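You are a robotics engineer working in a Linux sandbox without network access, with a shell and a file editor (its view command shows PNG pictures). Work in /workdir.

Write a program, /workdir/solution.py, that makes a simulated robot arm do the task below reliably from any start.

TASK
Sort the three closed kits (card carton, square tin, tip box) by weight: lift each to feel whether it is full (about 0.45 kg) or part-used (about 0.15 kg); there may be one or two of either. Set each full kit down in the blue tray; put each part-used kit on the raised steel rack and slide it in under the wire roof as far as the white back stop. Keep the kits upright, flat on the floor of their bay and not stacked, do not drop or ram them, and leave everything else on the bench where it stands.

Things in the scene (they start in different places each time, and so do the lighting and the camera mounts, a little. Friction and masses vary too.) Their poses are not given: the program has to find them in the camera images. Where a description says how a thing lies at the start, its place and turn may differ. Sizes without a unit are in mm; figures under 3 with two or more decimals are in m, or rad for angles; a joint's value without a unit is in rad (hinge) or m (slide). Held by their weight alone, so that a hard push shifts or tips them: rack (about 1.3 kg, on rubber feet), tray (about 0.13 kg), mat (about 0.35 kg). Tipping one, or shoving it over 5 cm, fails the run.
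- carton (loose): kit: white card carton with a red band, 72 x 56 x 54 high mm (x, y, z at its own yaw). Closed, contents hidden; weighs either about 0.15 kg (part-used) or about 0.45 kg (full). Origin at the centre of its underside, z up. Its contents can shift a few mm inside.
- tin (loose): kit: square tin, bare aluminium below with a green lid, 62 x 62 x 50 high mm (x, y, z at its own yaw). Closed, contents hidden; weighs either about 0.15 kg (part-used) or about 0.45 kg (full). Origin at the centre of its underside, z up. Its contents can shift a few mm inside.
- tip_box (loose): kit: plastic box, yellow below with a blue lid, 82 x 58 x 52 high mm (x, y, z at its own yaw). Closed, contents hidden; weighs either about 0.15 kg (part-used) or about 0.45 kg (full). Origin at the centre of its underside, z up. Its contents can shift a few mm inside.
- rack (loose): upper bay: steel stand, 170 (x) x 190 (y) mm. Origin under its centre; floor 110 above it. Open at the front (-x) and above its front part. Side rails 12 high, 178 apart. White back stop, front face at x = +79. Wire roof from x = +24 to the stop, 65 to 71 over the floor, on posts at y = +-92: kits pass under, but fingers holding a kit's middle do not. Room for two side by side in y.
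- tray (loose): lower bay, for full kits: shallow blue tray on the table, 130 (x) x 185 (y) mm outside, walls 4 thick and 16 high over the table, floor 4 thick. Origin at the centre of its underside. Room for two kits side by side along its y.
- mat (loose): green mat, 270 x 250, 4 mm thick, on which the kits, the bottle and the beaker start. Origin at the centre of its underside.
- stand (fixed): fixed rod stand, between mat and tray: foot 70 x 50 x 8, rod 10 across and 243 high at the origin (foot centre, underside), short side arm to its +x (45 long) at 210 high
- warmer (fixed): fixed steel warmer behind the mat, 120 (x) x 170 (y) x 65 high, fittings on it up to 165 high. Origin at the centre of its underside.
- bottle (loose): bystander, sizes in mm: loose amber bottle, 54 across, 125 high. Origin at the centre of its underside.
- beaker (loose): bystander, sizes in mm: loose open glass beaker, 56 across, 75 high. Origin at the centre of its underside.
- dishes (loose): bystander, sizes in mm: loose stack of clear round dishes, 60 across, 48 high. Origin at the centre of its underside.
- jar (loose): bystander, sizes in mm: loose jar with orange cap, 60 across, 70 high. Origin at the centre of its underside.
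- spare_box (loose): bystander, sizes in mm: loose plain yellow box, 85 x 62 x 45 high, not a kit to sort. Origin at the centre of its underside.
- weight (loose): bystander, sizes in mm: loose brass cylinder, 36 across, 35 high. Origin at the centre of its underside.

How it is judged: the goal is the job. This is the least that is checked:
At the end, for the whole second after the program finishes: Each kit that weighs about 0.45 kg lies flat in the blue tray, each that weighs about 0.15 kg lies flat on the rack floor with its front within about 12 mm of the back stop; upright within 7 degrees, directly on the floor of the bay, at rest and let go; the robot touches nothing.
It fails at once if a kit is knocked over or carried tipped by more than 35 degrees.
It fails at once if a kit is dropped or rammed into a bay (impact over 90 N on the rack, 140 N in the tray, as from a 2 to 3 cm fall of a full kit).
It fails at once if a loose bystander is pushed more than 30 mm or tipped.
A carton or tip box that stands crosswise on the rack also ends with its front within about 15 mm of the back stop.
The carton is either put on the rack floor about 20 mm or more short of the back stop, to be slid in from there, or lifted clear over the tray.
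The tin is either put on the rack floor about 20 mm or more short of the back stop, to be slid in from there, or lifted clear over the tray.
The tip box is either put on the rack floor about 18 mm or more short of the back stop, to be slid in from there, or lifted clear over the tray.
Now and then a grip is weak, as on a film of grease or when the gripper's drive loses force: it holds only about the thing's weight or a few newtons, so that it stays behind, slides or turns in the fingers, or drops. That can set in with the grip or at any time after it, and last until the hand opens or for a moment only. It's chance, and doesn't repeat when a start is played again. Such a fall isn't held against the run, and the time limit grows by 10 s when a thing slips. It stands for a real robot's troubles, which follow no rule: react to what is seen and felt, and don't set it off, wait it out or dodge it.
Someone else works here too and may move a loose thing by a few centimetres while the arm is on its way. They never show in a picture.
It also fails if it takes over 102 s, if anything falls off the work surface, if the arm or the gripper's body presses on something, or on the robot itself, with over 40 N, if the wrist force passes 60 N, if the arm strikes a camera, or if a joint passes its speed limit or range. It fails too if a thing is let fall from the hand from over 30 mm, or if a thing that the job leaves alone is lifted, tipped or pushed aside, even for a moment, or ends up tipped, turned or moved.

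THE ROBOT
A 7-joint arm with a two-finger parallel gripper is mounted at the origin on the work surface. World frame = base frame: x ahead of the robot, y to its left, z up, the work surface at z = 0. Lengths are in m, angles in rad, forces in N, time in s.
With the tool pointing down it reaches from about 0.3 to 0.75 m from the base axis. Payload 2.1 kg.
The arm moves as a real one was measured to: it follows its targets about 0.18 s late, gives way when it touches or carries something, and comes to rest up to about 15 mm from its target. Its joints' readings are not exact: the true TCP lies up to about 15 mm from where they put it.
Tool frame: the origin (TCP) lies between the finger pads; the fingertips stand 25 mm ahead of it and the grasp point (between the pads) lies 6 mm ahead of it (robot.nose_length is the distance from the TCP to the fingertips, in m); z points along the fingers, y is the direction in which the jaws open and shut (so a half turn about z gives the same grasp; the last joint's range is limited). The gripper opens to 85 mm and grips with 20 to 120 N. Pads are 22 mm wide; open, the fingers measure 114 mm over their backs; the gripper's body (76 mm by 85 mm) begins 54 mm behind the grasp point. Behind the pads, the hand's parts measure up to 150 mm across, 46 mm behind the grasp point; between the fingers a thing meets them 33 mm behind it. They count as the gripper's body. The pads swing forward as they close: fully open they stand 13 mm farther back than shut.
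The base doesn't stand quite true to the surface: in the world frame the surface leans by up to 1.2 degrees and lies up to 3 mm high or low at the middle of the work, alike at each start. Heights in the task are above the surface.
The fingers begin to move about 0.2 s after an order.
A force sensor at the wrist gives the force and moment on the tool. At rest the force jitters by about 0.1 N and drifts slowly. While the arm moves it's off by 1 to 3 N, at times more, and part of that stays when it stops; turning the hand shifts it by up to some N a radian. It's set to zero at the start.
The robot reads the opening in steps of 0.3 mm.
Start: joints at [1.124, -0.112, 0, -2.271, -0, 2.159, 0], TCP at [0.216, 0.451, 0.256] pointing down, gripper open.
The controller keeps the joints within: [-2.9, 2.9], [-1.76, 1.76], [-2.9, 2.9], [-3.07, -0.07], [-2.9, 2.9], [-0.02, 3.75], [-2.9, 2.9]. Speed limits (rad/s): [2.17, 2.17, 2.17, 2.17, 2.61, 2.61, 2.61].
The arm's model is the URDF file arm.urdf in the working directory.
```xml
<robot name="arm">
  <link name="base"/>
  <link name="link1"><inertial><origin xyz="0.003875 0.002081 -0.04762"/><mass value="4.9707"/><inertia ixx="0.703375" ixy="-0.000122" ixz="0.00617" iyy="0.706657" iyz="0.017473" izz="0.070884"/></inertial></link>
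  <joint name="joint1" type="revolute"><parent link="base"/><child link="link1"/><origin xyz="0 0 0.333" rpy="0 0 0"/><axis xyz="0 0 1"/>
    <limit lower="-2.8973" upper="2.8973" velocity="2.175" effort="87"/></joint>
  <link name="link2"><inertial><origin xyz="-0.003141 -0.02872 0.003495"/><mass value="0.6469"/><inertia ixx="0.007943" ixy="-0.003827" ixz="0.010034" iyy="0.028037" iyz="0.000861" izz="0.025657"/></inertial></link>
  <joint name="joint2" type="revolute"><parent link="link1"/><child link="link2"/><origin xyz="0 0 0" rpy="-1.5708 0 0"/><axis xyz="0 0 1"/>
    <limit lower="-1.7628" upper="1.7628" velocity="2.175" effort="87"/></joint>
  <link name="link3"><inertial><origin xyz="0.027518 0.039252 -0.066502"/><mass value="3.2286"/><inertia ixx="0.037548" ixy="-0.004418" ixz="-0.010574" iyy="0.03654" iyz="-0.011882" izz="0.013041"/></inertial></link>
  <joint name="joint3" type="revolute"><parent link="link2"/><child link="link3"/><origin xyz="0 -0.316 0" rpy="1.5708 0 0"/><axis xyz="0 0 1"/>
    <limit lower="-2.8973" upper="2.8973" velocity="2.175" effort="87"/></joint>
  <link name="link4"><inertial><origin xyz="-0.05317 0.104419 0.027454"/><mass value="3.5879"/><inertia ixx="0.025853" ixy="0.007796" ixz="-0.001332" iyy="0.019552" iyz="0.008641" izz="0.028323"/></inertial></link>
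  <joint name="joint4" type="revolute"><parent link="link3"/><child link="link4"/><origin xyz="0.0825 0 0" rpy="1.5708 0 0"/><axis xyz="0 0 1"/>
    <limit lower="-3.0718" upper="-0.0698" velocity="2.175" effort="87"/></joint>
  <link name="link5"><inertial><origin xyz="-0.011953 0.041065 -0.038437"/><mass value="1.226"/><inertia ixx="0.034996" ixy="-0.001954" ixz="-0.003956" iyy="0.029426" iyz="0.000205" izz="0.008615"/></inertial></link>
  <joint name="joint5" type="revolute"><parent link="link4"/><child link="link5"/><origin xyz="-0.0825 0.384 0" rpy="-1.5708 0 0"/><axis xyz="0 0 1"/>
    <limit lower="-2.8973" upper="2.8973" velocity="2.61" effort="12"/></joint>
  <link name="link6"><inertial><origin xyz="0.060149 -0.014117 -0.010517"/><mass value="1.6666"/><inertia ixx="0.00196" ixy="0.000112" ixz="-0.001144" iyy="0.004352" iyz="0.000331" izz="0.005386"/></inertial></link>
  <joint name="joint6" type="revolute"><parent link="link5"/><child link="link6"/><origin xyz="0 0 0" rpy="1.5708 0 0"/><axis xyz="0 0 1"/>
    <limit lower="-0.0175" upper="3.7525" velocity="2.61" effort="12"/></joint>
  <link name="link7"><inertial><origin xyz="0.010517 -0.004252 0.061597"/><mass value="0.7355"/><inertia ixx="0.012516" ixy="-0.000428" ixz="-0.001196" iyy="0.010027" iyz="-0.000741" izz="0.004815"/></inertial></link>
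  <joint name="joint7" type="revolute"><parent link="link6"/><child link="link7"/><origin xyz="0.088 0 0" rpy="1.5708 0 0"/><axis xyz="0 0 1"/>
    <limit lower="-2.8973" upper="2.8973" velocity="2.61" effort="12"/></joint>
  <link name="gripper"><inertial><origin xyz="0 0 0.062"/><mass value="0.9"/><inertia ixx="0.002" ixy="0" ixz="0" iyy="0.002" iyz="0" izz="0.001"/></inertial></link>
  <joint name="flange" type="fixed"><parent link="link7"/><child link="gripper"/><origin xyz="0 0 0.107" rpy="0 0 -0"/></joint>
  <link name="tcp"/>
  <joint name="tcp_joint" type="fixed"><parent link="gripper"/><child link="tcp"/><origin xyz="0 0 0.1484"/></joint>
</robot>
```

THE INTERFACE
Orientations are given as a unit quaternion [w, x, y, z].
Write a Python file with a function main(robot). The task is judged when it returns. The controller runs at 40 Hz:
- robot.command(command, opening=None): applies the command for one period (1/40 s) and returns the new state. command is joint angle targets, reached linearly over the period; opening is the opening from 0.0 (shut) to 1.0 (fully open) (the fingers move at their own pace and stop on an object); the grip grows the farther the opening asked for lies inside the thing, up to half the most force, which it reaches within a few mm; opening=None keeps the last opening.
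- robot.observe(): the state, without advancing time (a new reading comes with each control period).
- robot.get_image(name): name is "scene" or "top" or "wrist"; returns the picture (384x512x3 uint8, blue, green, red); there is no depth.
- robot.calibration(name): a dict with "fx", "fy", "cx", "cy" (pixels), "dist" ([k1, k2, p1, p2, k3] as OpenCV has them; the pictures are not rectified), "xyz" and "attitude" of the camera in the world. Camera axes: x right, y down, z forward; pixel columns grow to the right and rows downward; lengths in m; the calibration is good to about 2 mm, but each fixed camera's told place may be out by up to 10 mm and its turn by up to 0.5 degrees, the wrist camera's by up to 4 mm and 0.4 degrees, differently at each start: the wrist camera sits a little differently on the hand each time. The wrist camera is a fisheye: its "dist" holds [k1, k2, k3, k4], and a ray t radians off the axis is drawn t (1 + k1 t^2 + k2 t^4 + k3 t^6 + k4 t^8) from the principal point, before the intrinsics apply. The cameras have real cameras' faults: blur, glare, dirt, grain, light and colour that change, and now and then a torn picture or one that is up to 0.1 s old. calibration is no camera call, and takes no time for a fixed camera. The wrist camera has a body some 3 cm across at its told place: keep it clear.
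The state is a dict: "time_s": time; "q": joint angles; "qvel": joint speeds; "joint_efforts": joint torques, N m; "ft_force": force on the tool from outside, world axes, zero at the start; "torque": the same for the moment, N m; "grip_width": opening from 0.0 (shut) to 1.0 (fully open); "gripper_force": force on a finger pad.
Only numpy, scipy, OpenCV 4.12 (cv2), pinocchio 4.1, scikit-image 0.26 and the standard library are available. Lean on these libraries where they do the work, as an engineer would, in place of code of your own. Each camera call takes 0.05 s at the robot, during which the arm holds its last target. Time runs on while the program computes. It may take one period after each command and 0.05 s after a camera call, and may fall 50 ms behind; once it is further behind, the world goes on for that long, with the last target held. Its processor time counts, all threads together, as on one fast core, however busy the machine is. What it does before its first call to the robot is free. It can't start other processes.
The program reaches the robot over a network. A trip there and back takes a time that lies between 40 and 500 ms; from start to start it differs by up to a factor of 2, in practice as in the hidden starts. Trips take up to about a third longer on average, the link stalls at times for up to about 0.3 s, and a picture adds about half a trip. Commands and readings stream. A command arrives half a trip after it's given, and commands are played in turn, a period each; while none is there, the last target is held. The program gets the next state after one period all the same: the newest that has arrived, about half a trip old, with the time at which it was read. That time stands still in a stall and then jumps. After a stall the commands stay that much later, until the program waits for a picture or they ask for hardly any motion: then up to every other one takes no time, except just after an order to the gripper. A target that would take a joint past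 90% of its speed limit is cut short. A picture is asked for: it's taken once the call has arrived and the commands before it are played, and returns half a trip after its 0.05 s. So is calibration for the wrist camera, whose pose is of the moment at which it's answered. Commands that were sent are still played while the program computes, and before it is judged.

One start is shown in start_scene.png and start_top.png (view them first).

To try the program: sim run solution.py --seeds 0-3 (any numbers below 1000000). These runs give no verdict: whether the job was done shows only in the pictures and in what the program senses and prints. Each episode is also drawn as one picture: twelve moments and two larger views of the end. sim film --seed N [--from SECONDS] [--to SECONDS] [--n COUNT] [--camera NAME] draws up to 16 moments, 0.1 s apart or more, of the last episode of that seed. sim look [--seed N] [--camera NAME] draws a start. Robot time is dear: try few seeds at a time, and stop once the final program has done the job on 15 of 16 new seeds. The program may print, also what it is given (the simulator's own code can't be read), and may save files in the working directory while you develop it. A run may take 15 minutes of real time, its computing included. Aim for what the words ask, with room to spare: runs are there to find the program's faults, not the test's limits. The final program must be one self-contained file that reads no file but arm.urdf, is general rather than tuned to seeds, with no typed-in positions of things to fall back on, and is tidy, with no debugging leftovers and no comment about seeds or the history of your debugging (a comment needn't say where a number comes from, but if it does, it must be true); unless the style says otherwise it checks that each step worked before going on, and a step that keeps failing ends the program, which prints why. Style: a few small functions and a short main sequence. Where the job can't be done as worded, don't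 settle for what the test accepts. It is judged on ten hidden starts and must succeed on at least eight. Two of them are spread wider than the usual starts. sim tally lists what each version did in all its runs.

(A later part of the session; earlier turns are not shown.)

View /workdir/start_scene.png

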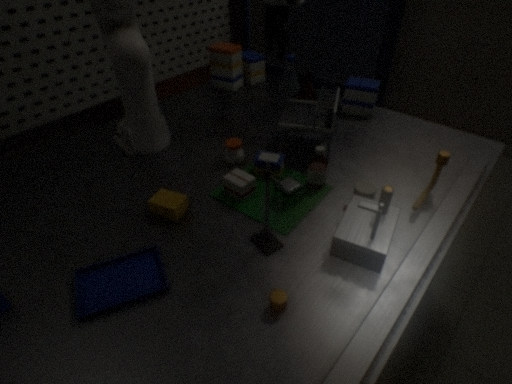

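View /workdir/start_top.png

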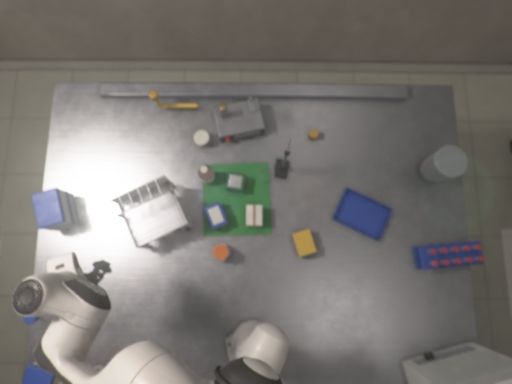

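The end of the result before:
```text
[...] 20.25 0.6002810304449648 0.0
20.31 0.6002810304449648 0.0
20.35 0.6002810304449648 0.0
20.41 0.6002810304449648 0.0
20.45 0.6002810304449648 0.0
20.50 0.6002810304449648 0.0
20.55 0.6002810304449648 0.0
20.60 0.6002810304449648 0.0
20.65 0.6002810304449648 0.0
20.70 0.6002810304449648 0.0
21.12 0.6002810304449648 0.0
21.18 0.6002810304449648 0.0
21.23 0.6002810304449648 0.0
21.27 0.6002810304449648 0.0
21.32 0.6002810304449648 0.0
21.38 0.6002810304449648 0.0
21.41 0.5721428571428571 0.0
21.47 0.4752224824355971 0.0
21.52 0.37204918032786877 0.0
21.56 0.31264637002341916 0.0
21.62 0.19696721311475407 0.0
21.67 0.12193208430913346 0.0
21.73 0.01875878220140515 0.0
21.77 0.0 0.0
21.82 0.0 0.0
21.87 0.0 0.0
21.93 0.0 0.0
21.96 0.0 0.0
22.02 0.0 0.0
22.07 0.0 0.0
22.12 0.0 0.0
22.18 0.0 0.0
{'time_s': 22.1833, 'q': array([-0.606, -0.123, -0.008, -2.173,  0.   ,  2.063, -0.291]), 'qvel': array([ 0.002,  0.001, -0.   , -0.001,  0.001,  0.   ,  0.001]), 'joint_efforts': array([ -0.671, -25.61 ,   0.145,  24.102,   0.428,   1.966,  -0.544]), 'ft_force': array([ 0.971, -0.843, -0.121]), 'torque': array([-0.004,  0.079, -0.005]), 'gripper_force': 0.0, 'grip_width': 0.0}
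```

```bash
cd /workdir; cat > dev/v3.py <<'E'
import pickle,glob,numpy as np,pinocchio as pin
from scipy.optimize import least_squares
np.set_printoptions(linewidth=200,suppress=True,precision=3)
model=pin.buildModelFromUrdf('arm.urdf'); data=model.createData(); F=model.getFrameId('tcp')
f=sorted(glob.glob('dev/probe_*.pkl'))[0]
log,shots=pickle.load(open(f,'rb'))
for i in list(range(0,140,6)):
    c,s=log[i]; print(f"{s['time_s']:.2f}",np.round((c-s['q'])*1e3).astype(int),s['joint_efforts']-pin.computeGeneralizedGravity(model,data,s['q']),s['qvel'])
t=np.array([s['time_s'] for c,s in log]); print(np.round(np.diff(t)[:100]*1e3))
E
python dev/v3.py; (for s in $(seq 6 29); do sim look --seed $s --camera top; done) | tail -1
```

```text
1.45 [0 0 0 0 0 0 0] [-0.231  0.057 -0.175 -0.136 -0.045 -0.013  0.048] [ 0.    -0.001  0.001 -0.001  0.004  0.001 -0.   ]
1.61 [-35 -17   0   3   0 -20  18] [-0.191  0.087 -0.161 -0.153  0.085 -0.022  0.075] [ 0.002  0.002  0.    -0.     0.001  0.     0.001]
1.76 [-156  -76    0   12    0  -88   80] [-2.595 -1.424 -2.083  0.692  0.121 -0.246  0.506] [-0.065  0.001  0.001 -0.002  0.001 -0.001  0.01 ]
1.90 [-285 -149    0   22    0 -171  143] [-5.303 -4.842 -4.737  2.379 -0.109 -0.642  0.468] [-0.477 -0.118 -0.017  0.054 -0.001 -0.2    0.278]
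2.05 [-295 -171    6   14    0 -182  152] [-3.149 -5.203 -2.903  1.781 -0.295 -0.653  0.453] [-0.977 -0.371 -0.086  0.156  0.002 -0.546  0.385]
2.21 [-162 -116   22   -8    0 -106  114] [ 2.801 -2.03   2.915 -0.38  -0.002 -0.679  0.408] [-1.029 -0.504 -0.101  0.129 -0.001 -0.594  0.309]
2.35 [-46 -50  30 -16   0 -38  79] [ 5.275  1.355  5.202 -1.462  0.292 -0.547  0.404] [-0.565 -0.395 -0.006 -0.    -0.003 -0.349  0.193]
2.51 [ -7 -13  29 -16   0  -6  51] [ 1.452  1.215  2.931 -1.889  0.292 -0.476  0.496] [-0.021 -0.084  0.04  -0.003 -0.001 -0.07   0.169]
2.66 [ -7 -11  17 -16   0  -4  30] [-0.374  0.051  0.11  -1.406  0.17  -0.458  0.548] [ 0.001 -0.     0.084 -0.004  0.001 -0.006  0.103]
2.79 [ -7 -11  10 -16   0  -3  21] [-0.565  0.081  0.21  -1.443  0.075 -0.517  0.496] [-0.     0.001  0.016 -0.004  0.     0.001  0.03 ]
3.32 [ -9  -5  10 -15   0   1  16] [-0.345  0.096  0.376 -1.36   0.074 -0.565  0.559] [-0.003 -0.    -0.002  0.001  0.002  0.002  0.001]
3.47 [-23  31  10  -9   0  32   2] [-0.461  0.457  0.288 -1.522  0.004 -0.486  0.489] [ 0.003  0.002 -0.001  0.002 -0.002 -0.     0.   ]
3.62 [-46  90  10   2   0  83 -22] [-1.247  2.12  -0.337 -1.813 -0.01   0.367  0.242] [-0.033  0.066  0.    -0.002 -0.     0.011  0.   ]
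3.77 [-56 122  10  11   0 108 -44] [-1.329  2.92  -0.368 -1.886 -0.256  0.477 -0.271] [-0.118  0.264 -0.    -0.001 -0.     0.275 -0.002]
3.92 [-46  98  10  15   0  79 -51] [-0.819  1.205 -0.05  -0.614 -0.331  0.291 -0.63 ] [-0.157  0.404 -0.001 -0.003 -0.004  0.382 -0.067]
4.07 [-25  41  10  15   0  28 -38] [-0.161 -1.627  0.49   1.436 -0.183  0.266 -0.566] [-0.123  0.339 -0.002 -0.001 -0.     0.284 -0.09 ]
4.22 [-13   6  10  15   0   1 -28] [-0.071 -2.29   0.72   2.212 -0.143  0.284 -0.528] [-0.033  0.117  0.001  0.011 -0.003  0.078 -0.028]
4.38 [-12   0  10  12   0  -2 -27] [-0.319 -0.722  0.545  1.066 -0.135  0.235 -0.55 ] [-0.    -0.003 -0.001  0.029 -0.002 -0.001 -0.002]
4.52 [-12   0  10   8   0  -2 -27] [-0.36  -0.482  0.539  0.787 -0.237  0.103 -0.601] [-0.001 -0.     0.001  0.018  0.     0.002 -0.001]
5.04 [-15  -1  10   6   0  -2 -28] [-0.329 -0.49   0.517  0.952 -0.23   0.162 -0.535] [ 0.001  0.001  0.001  0.001  0.     0.001 -0.   ]
5.19 [-80 -29  10 -21   0  -3 -47] [-0.66  -0.551  0.297  1.009 -0.198  0.144 -0.522] [ 0.    -0.002 -0.004 -0.    -0.001  0.001 -0.003]
5.34 [-226  -95   10  -86    0   -4  -93] [-4.188 -1.731 -2.645 -0.269 -0.444 -0.141 -0.575] [-0.193 -0.002 -0.001  0.001  0.001 -0.    -0.015]
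5.49 [-339 -168   10 -160    0   -5 -133] [-4.851 -3.337 -4.154 -2.2   -0.682 -0.711 -0.597] [-0.758 -0.111 -0.006 -0.099 -0.    -0.016 -0.221]
5.63 [-327 -192   12 -184    0   -1 -127] [-2.206 -3.791 -2.05  -2.286 -0.707 -0.796 -0.685] [-1.172 -0.325 -0.057 -0.316  0.    -0.045 -0.403]
[ 33.  17.  33.  25.  17.  33.  25.  17.  33.  17.  33.  25.  25.  17.  25.  33.  25.  17.  25.  33.  17.  17.  25.  33.  25.  25.  33.  25.  17.  33.  25.  17.  33.  17.  33.  17.  25.  33.  25.
  17.  33.  25.  17.  25.  25.  33.  17.  33.  17.  25.  33.  17.  33.   8.  33. 392.  25.  33.  25.  17.  25.  33.  25.  17.  33.  17.  33.  25.  25.  25.  17.  33.  17.  25.  33.  17.  33.  25.
  17.  33.  17.  25.  25.  25.  33.  17.  25.  33.  17.  25.  25.  33.  17.  25.  33.  17.  33.  25.  25.  17.]
picture: /workdir/pics/look_38.png
```

```bash
cd /workdir; python -c "
import cv2,numpy as np
im=[cv2.imread(f'pics/look_{i}.png')[70:300,80:440] for i in range(15,39)]
cv2.imwrite('dev/m1.png',np.vstack([np.hstack(im[i:i+4]) for i in range(0,24,4)]))
"
cat > dev/v4.py <<'E'
import pickle,glob,numpy as np,pinocchio as pin
from scipy.optimize import least_squares
np.set_printoptions(linewidth=200,suppress=True,precision=3)
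model=pin.buildModelFromUrdf('arm.urdf'); data=model.createData(); F=model.getFrameId('tcp')
for f in sorted(glob.glob('dev/probe_*.pkl')):
  log,shots=pickle.load(open(f,'rb'))
  t=np.array([s['time_s'] for c,s in log]); C=np.array([c for c,s in log]); Q=np.array([s['q'] for c,s in log]); V=np.array([s['qvel'] for c,s in log])
  Tau=np.array([s['joint_efforts']-pin.computeGeneralizedGravity(model,data,s['q']) for c,s in log])
  Js=np.array([pin.computeFrameJacobian(model,data,q,model.getFrameId('gripper'),pin.LOCAL_WORLD_ALIGNED) for q in Q])
  def res(p):
    Cd=np.stack([np.interp(t-p[0],t,C[:,j]) for j in range(7)],1); E=Cd-Q
    JJ=lambda a,b,x: np.einsum('nij,i,nik,nk->nj',Js,np.array([a]*3+[b]*3),Js,x,optimize=True)
    return (p[1:8]*E-p[8:15]*V+JJ(p[15],p[16],E)-JJ(p[17],p[18],V)+p[19:26]-Tau).ravel()
  r=least_squares(res,[.14,40,30,50,25,35,25,10,4,6,5,5,3,2,1,750,15,37,2]+[0]*7,loss='soft_l1',f_scale=.1,x_scale='jac')
  print(r.x,r.fun.reshape(-1,7).std(0))
E
python dev/v4.py
```

View /workdir/dev/m1.png

```text
[    0.162    19.657    29.75     50.008    28.065 -1936.187    21.331     7.862     4.33      5.86      3.817     6.763     2.359     2.301     1.427   324.148    14.703    34.175     2.216
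    -0.27      0.091    -0.063    -0.004     0.006    -0.023     0.114] [0.486 0.098 0.371 0.18  0.125 0.065 0.269]
[   0.171   36.137   29.288   57.552   28.255 -475.434   22.593    9.605    6.058    6.134    8.162    6.756   -1.614    2.404    1.437  359.092   14.755   34.457    2.045   -0.068    0.112   -0.098
   -0.041   -0.005   -0.02     0.087] [0.356 0.135 0.273 0.103 0.053 0.055 0.094]
```

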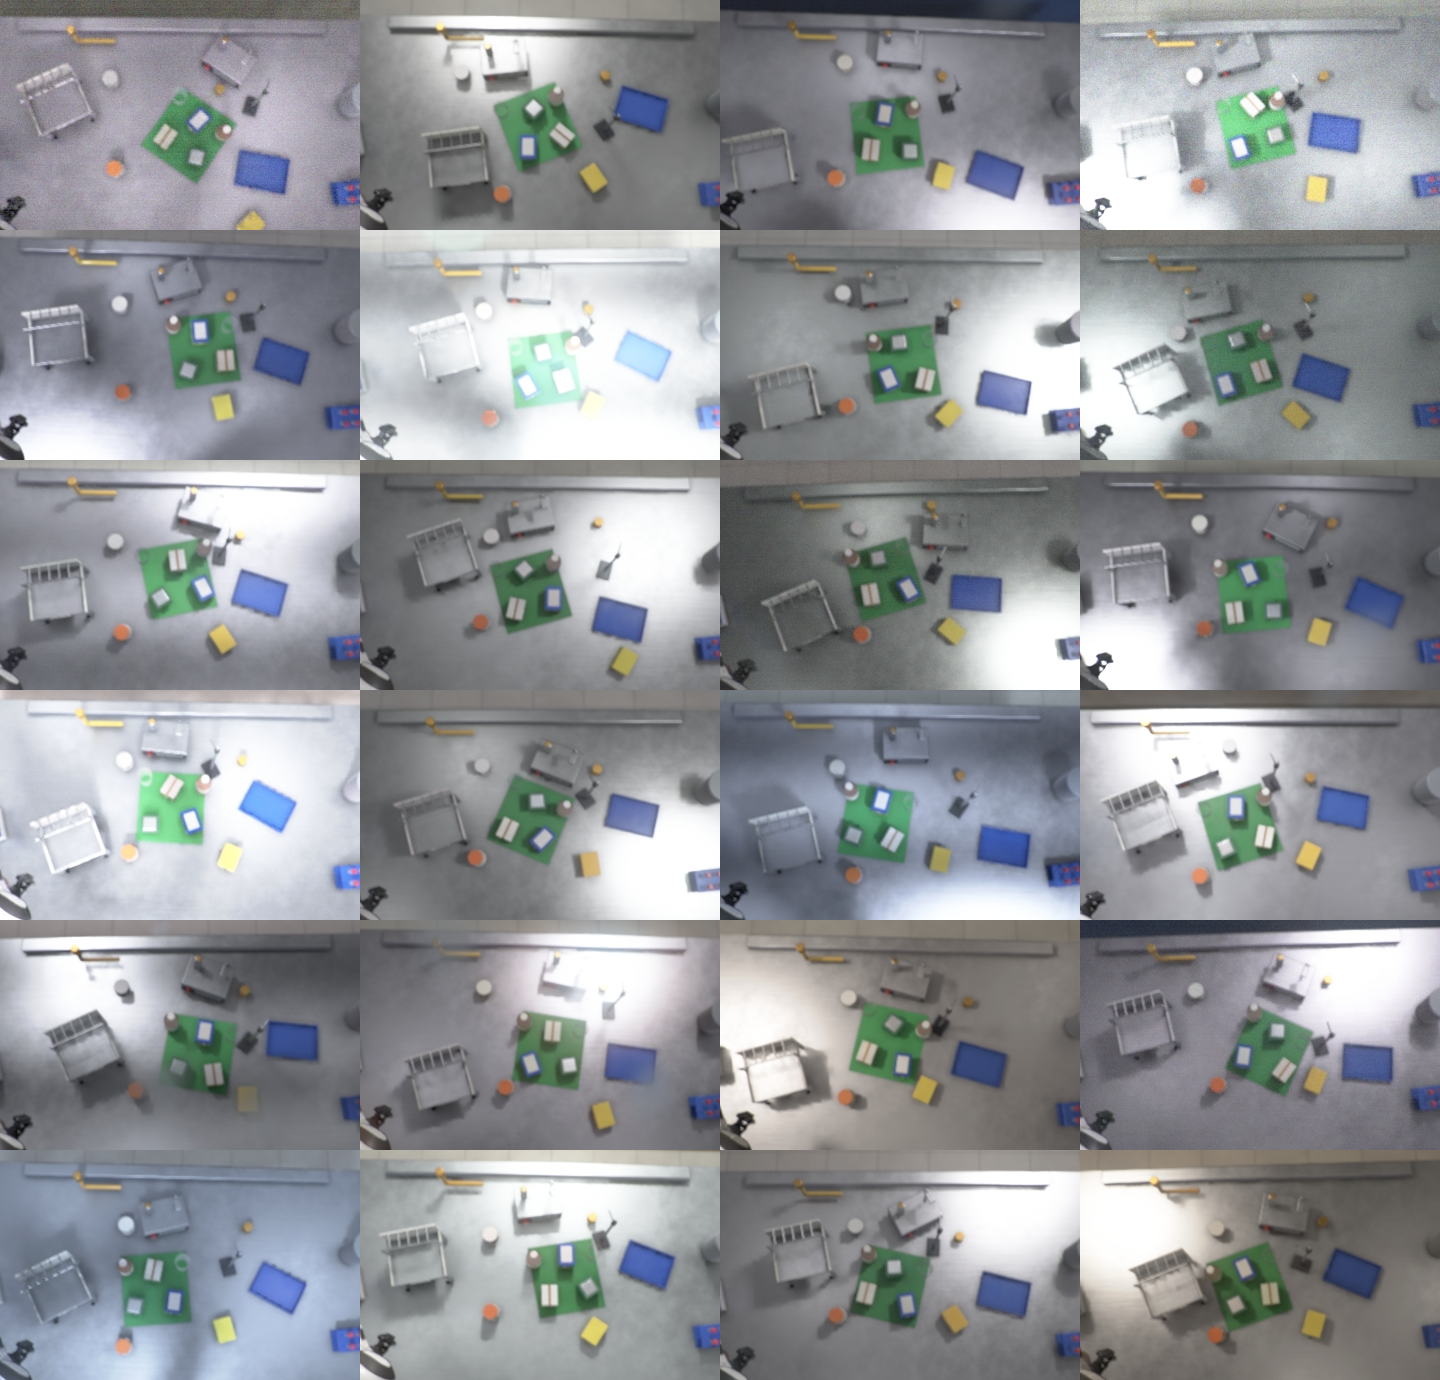

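```bash
cd /workdir; cat > dev/v5.py <<'E'
import pickle,glob,numpy as np,pinocchio as pin,sys
from scipy.optimize import least_squares
from scipy.signal import savgol_filter
np.set_printoptions(linewidth=200,suppress=True,precision=3)
model=pin.buildModelFromUrdf('arm.urdf'); data=model.createData()
rows=[]
for f in sorted(glob.glob(sys.argv[1])):
  log=pickle.load(open(f,'rb'))[0]
  t=np.array([s['time_s'] for c,s in log]); Q=np.array([s['q'] for c,s in log]); V=np.array([s['qvel'] for c,s in log]); E=np.array([s['joint_efforts'] for c,s in log])
  t,i=np.unique(t,return_index=True);Q,V,E=Q[i],V[i],E[i]
  A=np.gradient(V,t,axis=0)
  R=np.array([e-pin.rnea(model,data,q,v,a) for e,q,v,a in zip(E,Q,V,A)])
  G=np.array([pin.computeGeneralizedGravity(model,data,q).copy() for q in Q])
  for j in range(7):
    m=np.abs(V[:,j])>.015
    if m.sum()<10: continue
    X=np.stack([np.sign(V[m,j]),V[m,j],A[m,j],np.ones(m.sum())],1)
    p=np.linalg.lstsq(X,R[m,j],rcond=None)[0]; print(j,m.sum(),p,(X@p-R[m,j]).std())
E
python dev/v5.py 'dev/probe_*.pkl'
```

```text
0 175 [ 0.42  -0.451  0.021 -0.42 ] 0.23801111941661374
1 177 [ 1.214 -0.193  0.022 -0.567] 0.17243249972293212
2 60 [ 0.391  1.083 -0.146  0.137] 0.1900716995436191
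3 165 [ 1.21   0.03   0.065 -0.266] 0.11754341358678902
5 156 [ 0.428  0.086  0.081 -0.085] 0.050722952193412635
6 373 [ 0.526 -0.032  0.032 -0.011] 0.05081414493274705
0 174 [ 0.43  -0.455  0.036 -0.43 ] 0.22734192778883325
1 177 [ 1.191 -0.154  0.004 -0.585] 0.21076388157414627
2 57 [ 0.417  0.362 -0.107  0.13 ] 0.1917055338706651
3 165 [ 1.213 -0.026  0.063 -0.278] 0.1483609226916589
5 158 [ 0.423  0.108  0.09  -0.094] 0.052099392452816085
6 372 [ 0.533 -0.043  0.031 -0.014] 0.05127447462912622
```

```bash
cd /workdir; cat > dev/v6.py <<'E'
import pickle,glob,cv2,numpy as np
o=[]
for k,f in enumerate(sorted(glob.glob('dev/probe_*.pkl'))):
    log,shots=pickle.load(open(f,'rb'))
    o.append(np.hstack([cv2.resize(shots[0][1][110:250,90:230],None,fx=5,fy=5,interpolation=cv2.INTER_CUBIC),cv2.resize(cv2.convertScaleAbs(shots[2][1][60:200,260:400],alpha=2),None,fx=5,fy=5,interpolation=cv2.INTER_CUBIC)]))
cv2.imwrite('dev/a.png',np.vstack(o))
E
python dev/v6.py
```

View /workdir/dev/a.png

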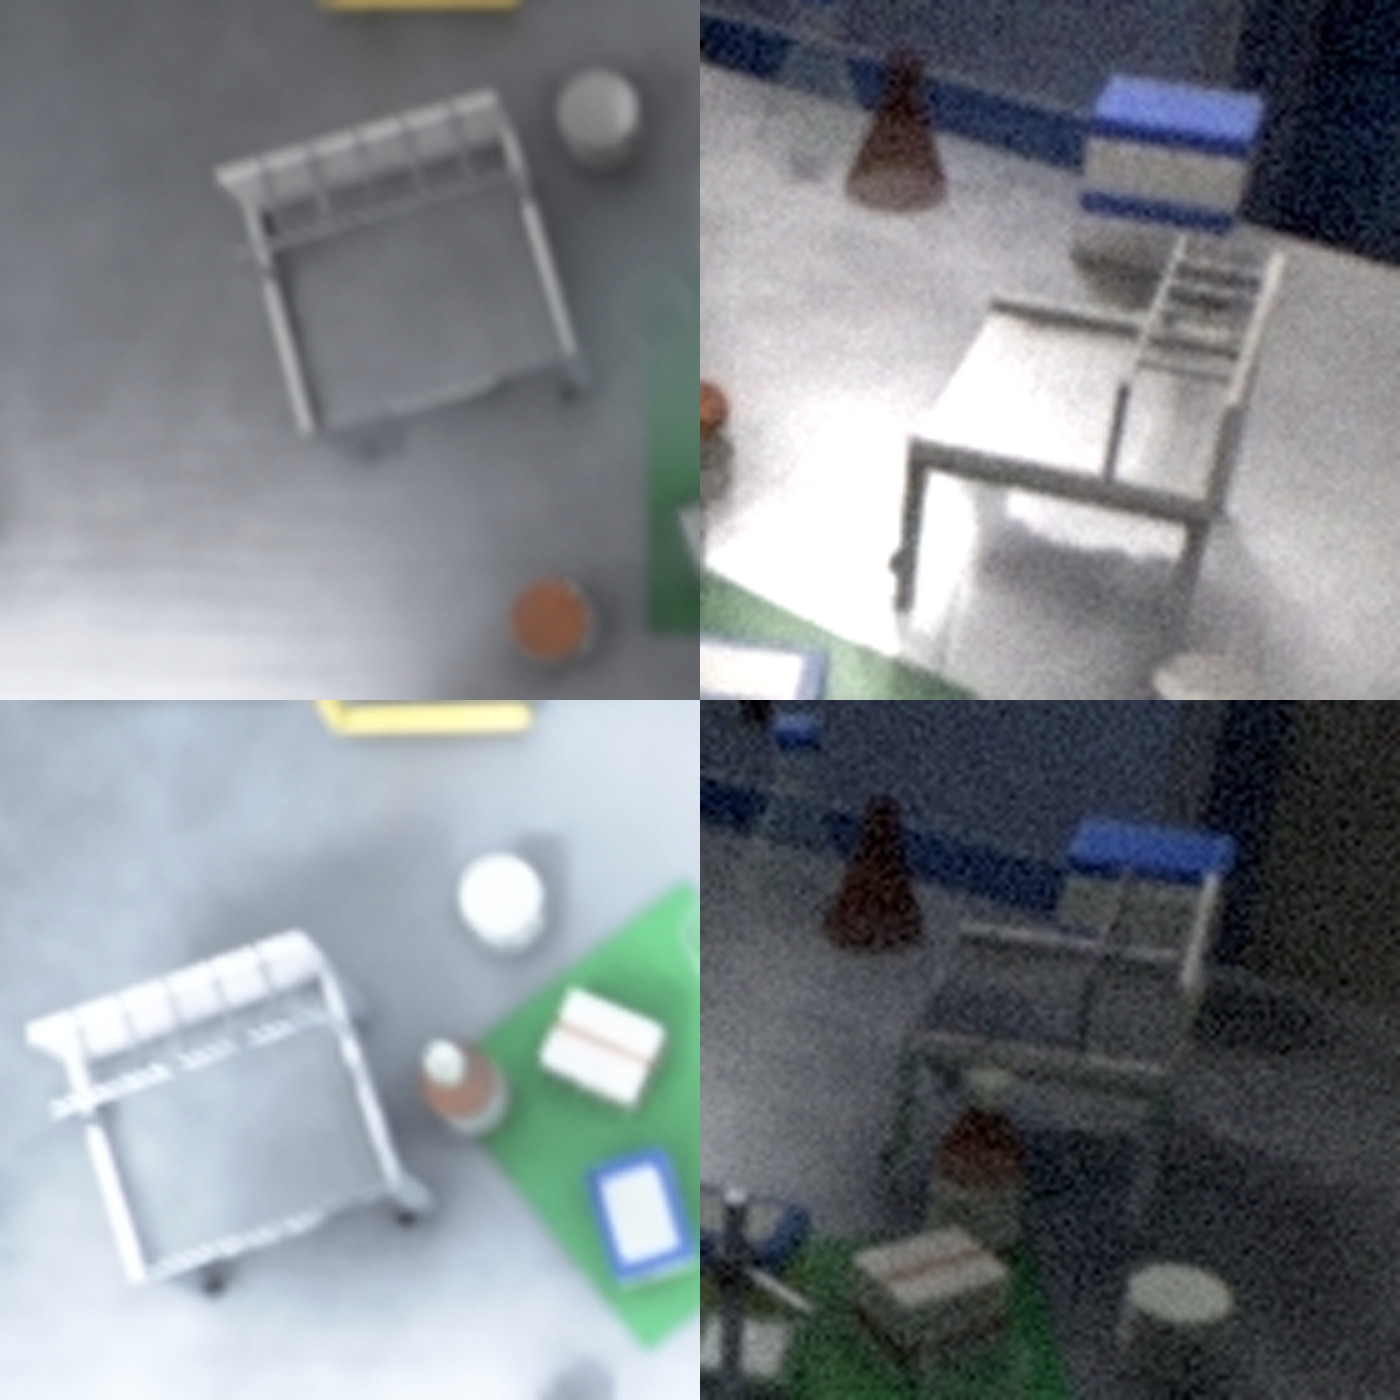

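```bash
cd /workdir; cat > dev/core0.py <<'E'
import cv2
import numpy as np
import pinocchio as pin
from scipy.spatial.transform import Rotation
cv2.setNumThreads(1)
DT=1/40
def rot(yaw): return Rotation.from_euler('z',yaw).as_matrix()
class View:
    def __init__(self,image,cal,fisheye):
        self.image=image; self.cal=cal; self.fisheye=fisheye
        self.pose=pin.SE3(Rotation.from_quat(cal['attitude'],scalar_first=True).as_matrix(),np.array(cal['xyz'],float))
        b,g,r=cv2.split(cv2.GaussianBlur(cv2.medianBlur(image,3).astype(np.float32),(0,0),.7)) if fisheye else cv2.split(cv2.GaussianBlur(image.astype(np.float32),(0,0),.7))
        grey=(b+g+r)/3+15
        self.ch={'grey':np.log(grey),'blue':(b-r)/grey,'green':(g-(r+b)/2)/grey,'red':(r-b)/grey}
    def project(self,P):
        c=self.cal; X=(P-self.pose.translation)@self.pose.rotation
        z=np.maximum(X[...,2],1e-3); x,y=X[...,0]/z,X[...,1]/z; r2=x*x+y*y; d=c['dist']
        if self.fisheye:
            r=np.sqrt(r2)+1e-9; t=np.arctan(r); s=t*np.polyval([*d[::-1],1],t*t)/r; u,v=x*s,y*s
        else:
            r2=np.minimum(r2,1.5)
            s=1+r2*(d[0]+r2*(d[1]+r2*d[4])); u=x*s+2*d[2]*x*y+d[3]*(r2+2*x*x); v=y*s+d[2]*(r2+2*y*y)+2*d[3]*x*y
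        return np.stack([c['fx']*u+c['cx'],c['fy']*v+c['cy']],-1)
def rect(l,w,z,ch,sign,x=0,y=0):
    c=[(x+l/2,y+w/2,z),(x-l/2,y+w/2,z),(x-l/2,y-w/2,z),(x+l/2,y-w/2,z)]
    return [(c[i],c[(i+1)%4],ch,sign) for i in range(4)]
RACK=rect(170,6,122,'grey',1,0,92)[::2]+rect(170,6,122,'grey',1,0,-92)[::2]+[((85,-95,181),(85,95,181),'grey',1),((79,89,110),(79,-89,110),'grey',1),((-85,89,110),(-85,-89,110),'grey',0)]+rect(6,190,181,'grey',0,27)[1::2]
TRAY=rect(130,185,16,'blue',1)
MAT=rect(270,250,4,'green',1)
def search(view,model,centre,span,cell,yaws,size,tau=.03):
    n=int(span/cell); m=int(size/cell)+1; ax=np.arange(-n-m,n+m+1)*cell
    X,Y=np.meshgrid(centre[0]+ax,centre[1]+ax,indexing='ij'); lay={}
    for a,b,ch,s in model:
        if (a[2],ch) in lay: continue
        uv=view.project(np.dstack([X,Y,np.full_like(X,centre[2]+a[2]/1e3)])).astype(np.float32)
        im=cv2.remap(view.ch[ch],uv,None,cv2.INTER_LINEAR,borderMode=cv2.BORDER_REPLICATE)
        gx,gy=np.gradient(im); k=1/(np.hypot(gx,gy)+tau); lay[a[2],ch]=gx*k,gy*k
    S=np.zeros((len(yaws),2*n+1,2*n+1),np.float32)
    for k,yaw in enumerate(yaws):
        R=rot(yaw); N=0
        for a,b,ch,s in model:
            a_,b_=R@a/1e3,R@b/1e3; L=np.linalg.norm(b_-a_); t=(b_-a_)/L
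            gx,gy=lay[a[2],ch]; r=gy*np.float32(t[0])-gx*np.float32(t[1]); r=r*s if s else np.abs(r)-np.abs(gx*np.float32(t[0])+gy*np.float32(t[1]))
            c=max(2,int(L/cell/3))
            for u in (np.arange(c)+.5)/c:
                i,j=np.round((a_+u*(b_-a_))[:2]/cell).astype(int)+m; S[k]+=r[i:i+2*n+1,j:j+2*n+1]; N+=1
        S[k]/=N
    k,i,j=np.unravel_index(S.argmax(),S.shape); best=S[k,i,j]; S[:,max(i-8,0):i+9,max(j-8,0):j+9]=-1
    return np.array([centre[0]+(i-n)*cell,centre[1]+(j-n)*cell,centre[2],yaws[k]]),best,S.max()
def draw(im,view,model,p,col=(0,0,255),k=1):
    for a,b,ch,s in model:
        P=np.linspace(a,b,8)/1e3@rot(p[3]).T+p[:3]
        cv2.polylines(im,[np.round(((view.project(P)+.5)*k-.5)*16).astype(np.int32)],False,col,1,cv2.LINE_AA,4)
E
cat > dev/t1.py <<'E'
import pickle,glob,time,sys
sys.path.insert(0,'dev')
from core0 import *
log,shots=pickle.load(open(sorted(glob.glob('dev/probe_*.pkl'))[0],'rb'))
out=[]
for i in [1,3,5,7,9,11]+list(range(15,39)):
    im=cv2.imread(f'pics/look_{i}.png'); v=View(im,shots[0][2],False); t=time.time()
    r=search(v,RACK,(.45,0,0),.6,.005,np.radians(np.arange(-90,91,4)),.14); t=time.time()-t
    r2=search(v,TRAY,(.45,0,0),.6,.005,np.radians(np.arange(-90,90,4)),.14,.1)
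    r3=search(v,MAT,(.45,0,0),.6,.008,np.radians(np.arange(-90,90,4)),.2,.1)
    print(i,*[np.round(np.hstack(x),2) for x in(r,r2,r3)],round(t,2))
    draw(im,v,RACK,r[0]);draw(im,v,TRAY,r2[0]);draw(im,v,MAT,r3[0]); out.append(im[70:300,80:420])
cv2.imwrite('dev/a.png',np.vstack([np.hstack(out[i:i+5]) for i in range(0,30,5)]))
E
python dev/t1.py
```

View /workdir/dev/a.png

```text
1 [0.62 0.27 0.   0.31 0.47 0.42] [ 0.46 -0.29  0.   -0.17  0.64  0.3 ] [ 0.52 -0.01  0.    0.03  0.42  0.24] 0.35
3 [0.52 0.38 0.   0.31 0.52 0.36] [ 0.57 -0.26  0.   -0.31  0.63  0.29] [0.55 0.1  0.   0.66 0.5  0.24] 0.25
5 [ 0.77 -0.4   0.   -0.03  0.37  0.36] [ 0.46 -0.35  0.   -0.17  0.64  0.32] [ 0.51  0.05  0.   -0.24  0.53  0.25] 0.26
7 [ 0.8   0.09  0.   -0.03  0.36  0.35] [ 0.48 -0.44  0.   -0.17  0.61  0.3 ] [ 0.52 -0.15  0.    0.1   0.55  0.27] 0.26
9 [-0.15  0.48  0.    1.57  0.35  0.33] [ 0.4  -0.26  0.   -0.17  0.6   0.29] [ 0.47 -0.02  0.   -0.1   0.5   0.27] 0.26
11 [-0.14 -0.01  0.   -1.57  0.4   0.35] [ 0.49 -0.41  0.   -0.38  0.65  0.31] [ 0.51 -0.02  0.    0.17  0.55  0.26] 0.25
15 [0.6  0.39 0.   0.45 0.44 0.39] [ 0.36 -0.33  0.   -0.17  0.62  0.29] [ 0.5  -0.07  0.   -0.66  0.56  0.24] 0.25
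16 [0.41 0.24 0.   0.1  0.48 0.43] [ 0.59 -0.41  0.   -0.31  0.65  0.32] [ 0.53 -0.02  0.    0.38  0.54  0.26] 0.25
17 [0.4  0.43 0.   0.17 0.45 0.4 ] [ 0.35 -0.38  0.   -0.38  0.55  0.29] [0.5  0.02 0.   0.1  0.54 0.26] 0.25
18 [-0.15 -0.    0.   -1.57  0.39  0.34] [ 0.5  -0.31  0.   -0.17  0.6   0.29] [ 0.53 -0.02  0.    0.24  0.51  0.28] 0.26
19 [0.58 0.38 0.   0.1  0.55 0.33] [ 0.5  -0.41  0.   -0.38  0.63  0.29] [ 0.55 -0.12  0.    0.1   0.48  0.24] 0.26
20 [ 0.78 -0.02  0.    0.03  0.32  0.31] [ 0.52 -0.42  0.   -0.52  0.46  0.2 ] [ 0.48 -0.05  0.    0.1   0.3   0.14] 0.27
21 [0.38 0.34 0.   0.24 0.37 0.35] [ 0.39 -0.41  0.   -0.24  0.5   0.22] [ 0.51 -0.05  0.    0.1   0.52  0.28] 0.28
22 [ 0.8  -0.43  0.   -0.03  0.32  0.32] [ 0.45 -0.26  0.   -0.31  0.63  0.3 ] [0.51 0.03 0.   0.24 0.43 0.25] 0.26
23 [0.5  0.38 0.   0.1  0.46 0.38] [ 0.5  -0.32  0.   -0.31  0.59  0.28] [ 0.56 -0.02  0.    0.17  0.48  0.22] 0.27
24 [ 0.79 -0.3   0.   -0.03  0.39  0.38] [ 0.4  -0.32  0.   -0.24  0.53  0.26] [0.51 0.   0.   0.24 0.45 0.22] 0.25
25 [-0.15  0.    0.   -1.57  0.45  0.39] [ 0.5  -0.32  0.   -0.1   0.6   0.29] [0.56 0.02 0.   0.31 0.41 0.28] 0.25
26 [0.56 0.38 0.   0.1  0.53 0.38] [ 0.46 -0.45  0.   -0.45  0.6   0.27] [ 0.51 -0.01  0.    0.1   0.54  0.26] 0.26
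27 [0.44 0.34 0.   0.38 0.37 0.34] [ 0.57 -0.36  0.   -0.52  0.67  0.29] [ 0.56 -0.01  0.   -0.1   0.46  0.23] 0.24
28 [-0.15  0.03  0.   -1.57  0.42  0.41] [ 0.52 -0.38  0.   -0.24  0.48  0.24] [ 0.52  0.    0.   -0.38  0.49  0.25] 0.25
29 [0.44 0.34 0.   0.24 0.46 0.39] [ 0.42 -0.41  0.   -0.17  0.62  0.3 ] [ 0.51  0.06  0.   -0.17  0.49  0.25] 0.26
30 [ 0.78  0.12  0.   -0.03  0.4   0.39] [ 0.56 -0.34  0.   -0.17  0.63  0.31] [0.5  0.04 0.   0.31 0.46 0.22] 0.25
31 [-0.15 -0.    0.   -1.57  0.42  0.4 ] [ 0.55 -0.45  0.   -0.1   0.67  0.32] [ 0.51 -0.1   0.   -0.17  0.47  0.25] 0.25
32 [ 0.8  -0.12  0.   -0.03  0.35  0.34] [ 0.46 -0.36  0.   -0.17  0.45  0.23] [ 0.51 -0.07  0.   -0.17  0.41  0.22] 0.25
33 [-0.14  0.06  0.    1.57  0.32  0.32] [ 0.46 -0.32  0.   -0.31  0.64  0.3 ] [ 0.55  0.    0.   -0.24  0.54  0.25] 0.25
34 [ 0.8  -0.26  0.    0.03  0.4   0.39] [ 0.46 -0.43  0.   -0.1   0.53  0.26] [ 0.51 -0.07  0.   -0.45  0.45  0.22] 0.25
35 [-0.15  0.04  0.    1.57  0.41  0.36] [ 0.48 -0.39  0.   -0.52  0.59  0.26] [0.49 0.06 0.   0.03 0.47 0.24] 0.26
36 [0.58 0.39 0.   0.17 0.4  0.39] [ 0.57 -0.44  0.   -0.38  0.64  0.3 ] [ 0.53 -0.13  0.    0.17  0.42  0.27] 0.26
37 [ 0.77 -0.28  0.    0.03  0.38  0.38] [ 0.46 -0.42  0.   -0.24  0.56  0.26] [ 0.5   0.    0.   -0.24  0.44  0.2 ] 0.27
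38 [ 0.78  0.4   0.   -0.03  0.34  0.34] [ 0.54 -0.38  0.   -0.45  0.64  0.3 ] [0.5  0.01 0.   0.31 0.51 0.24] 0.25
```

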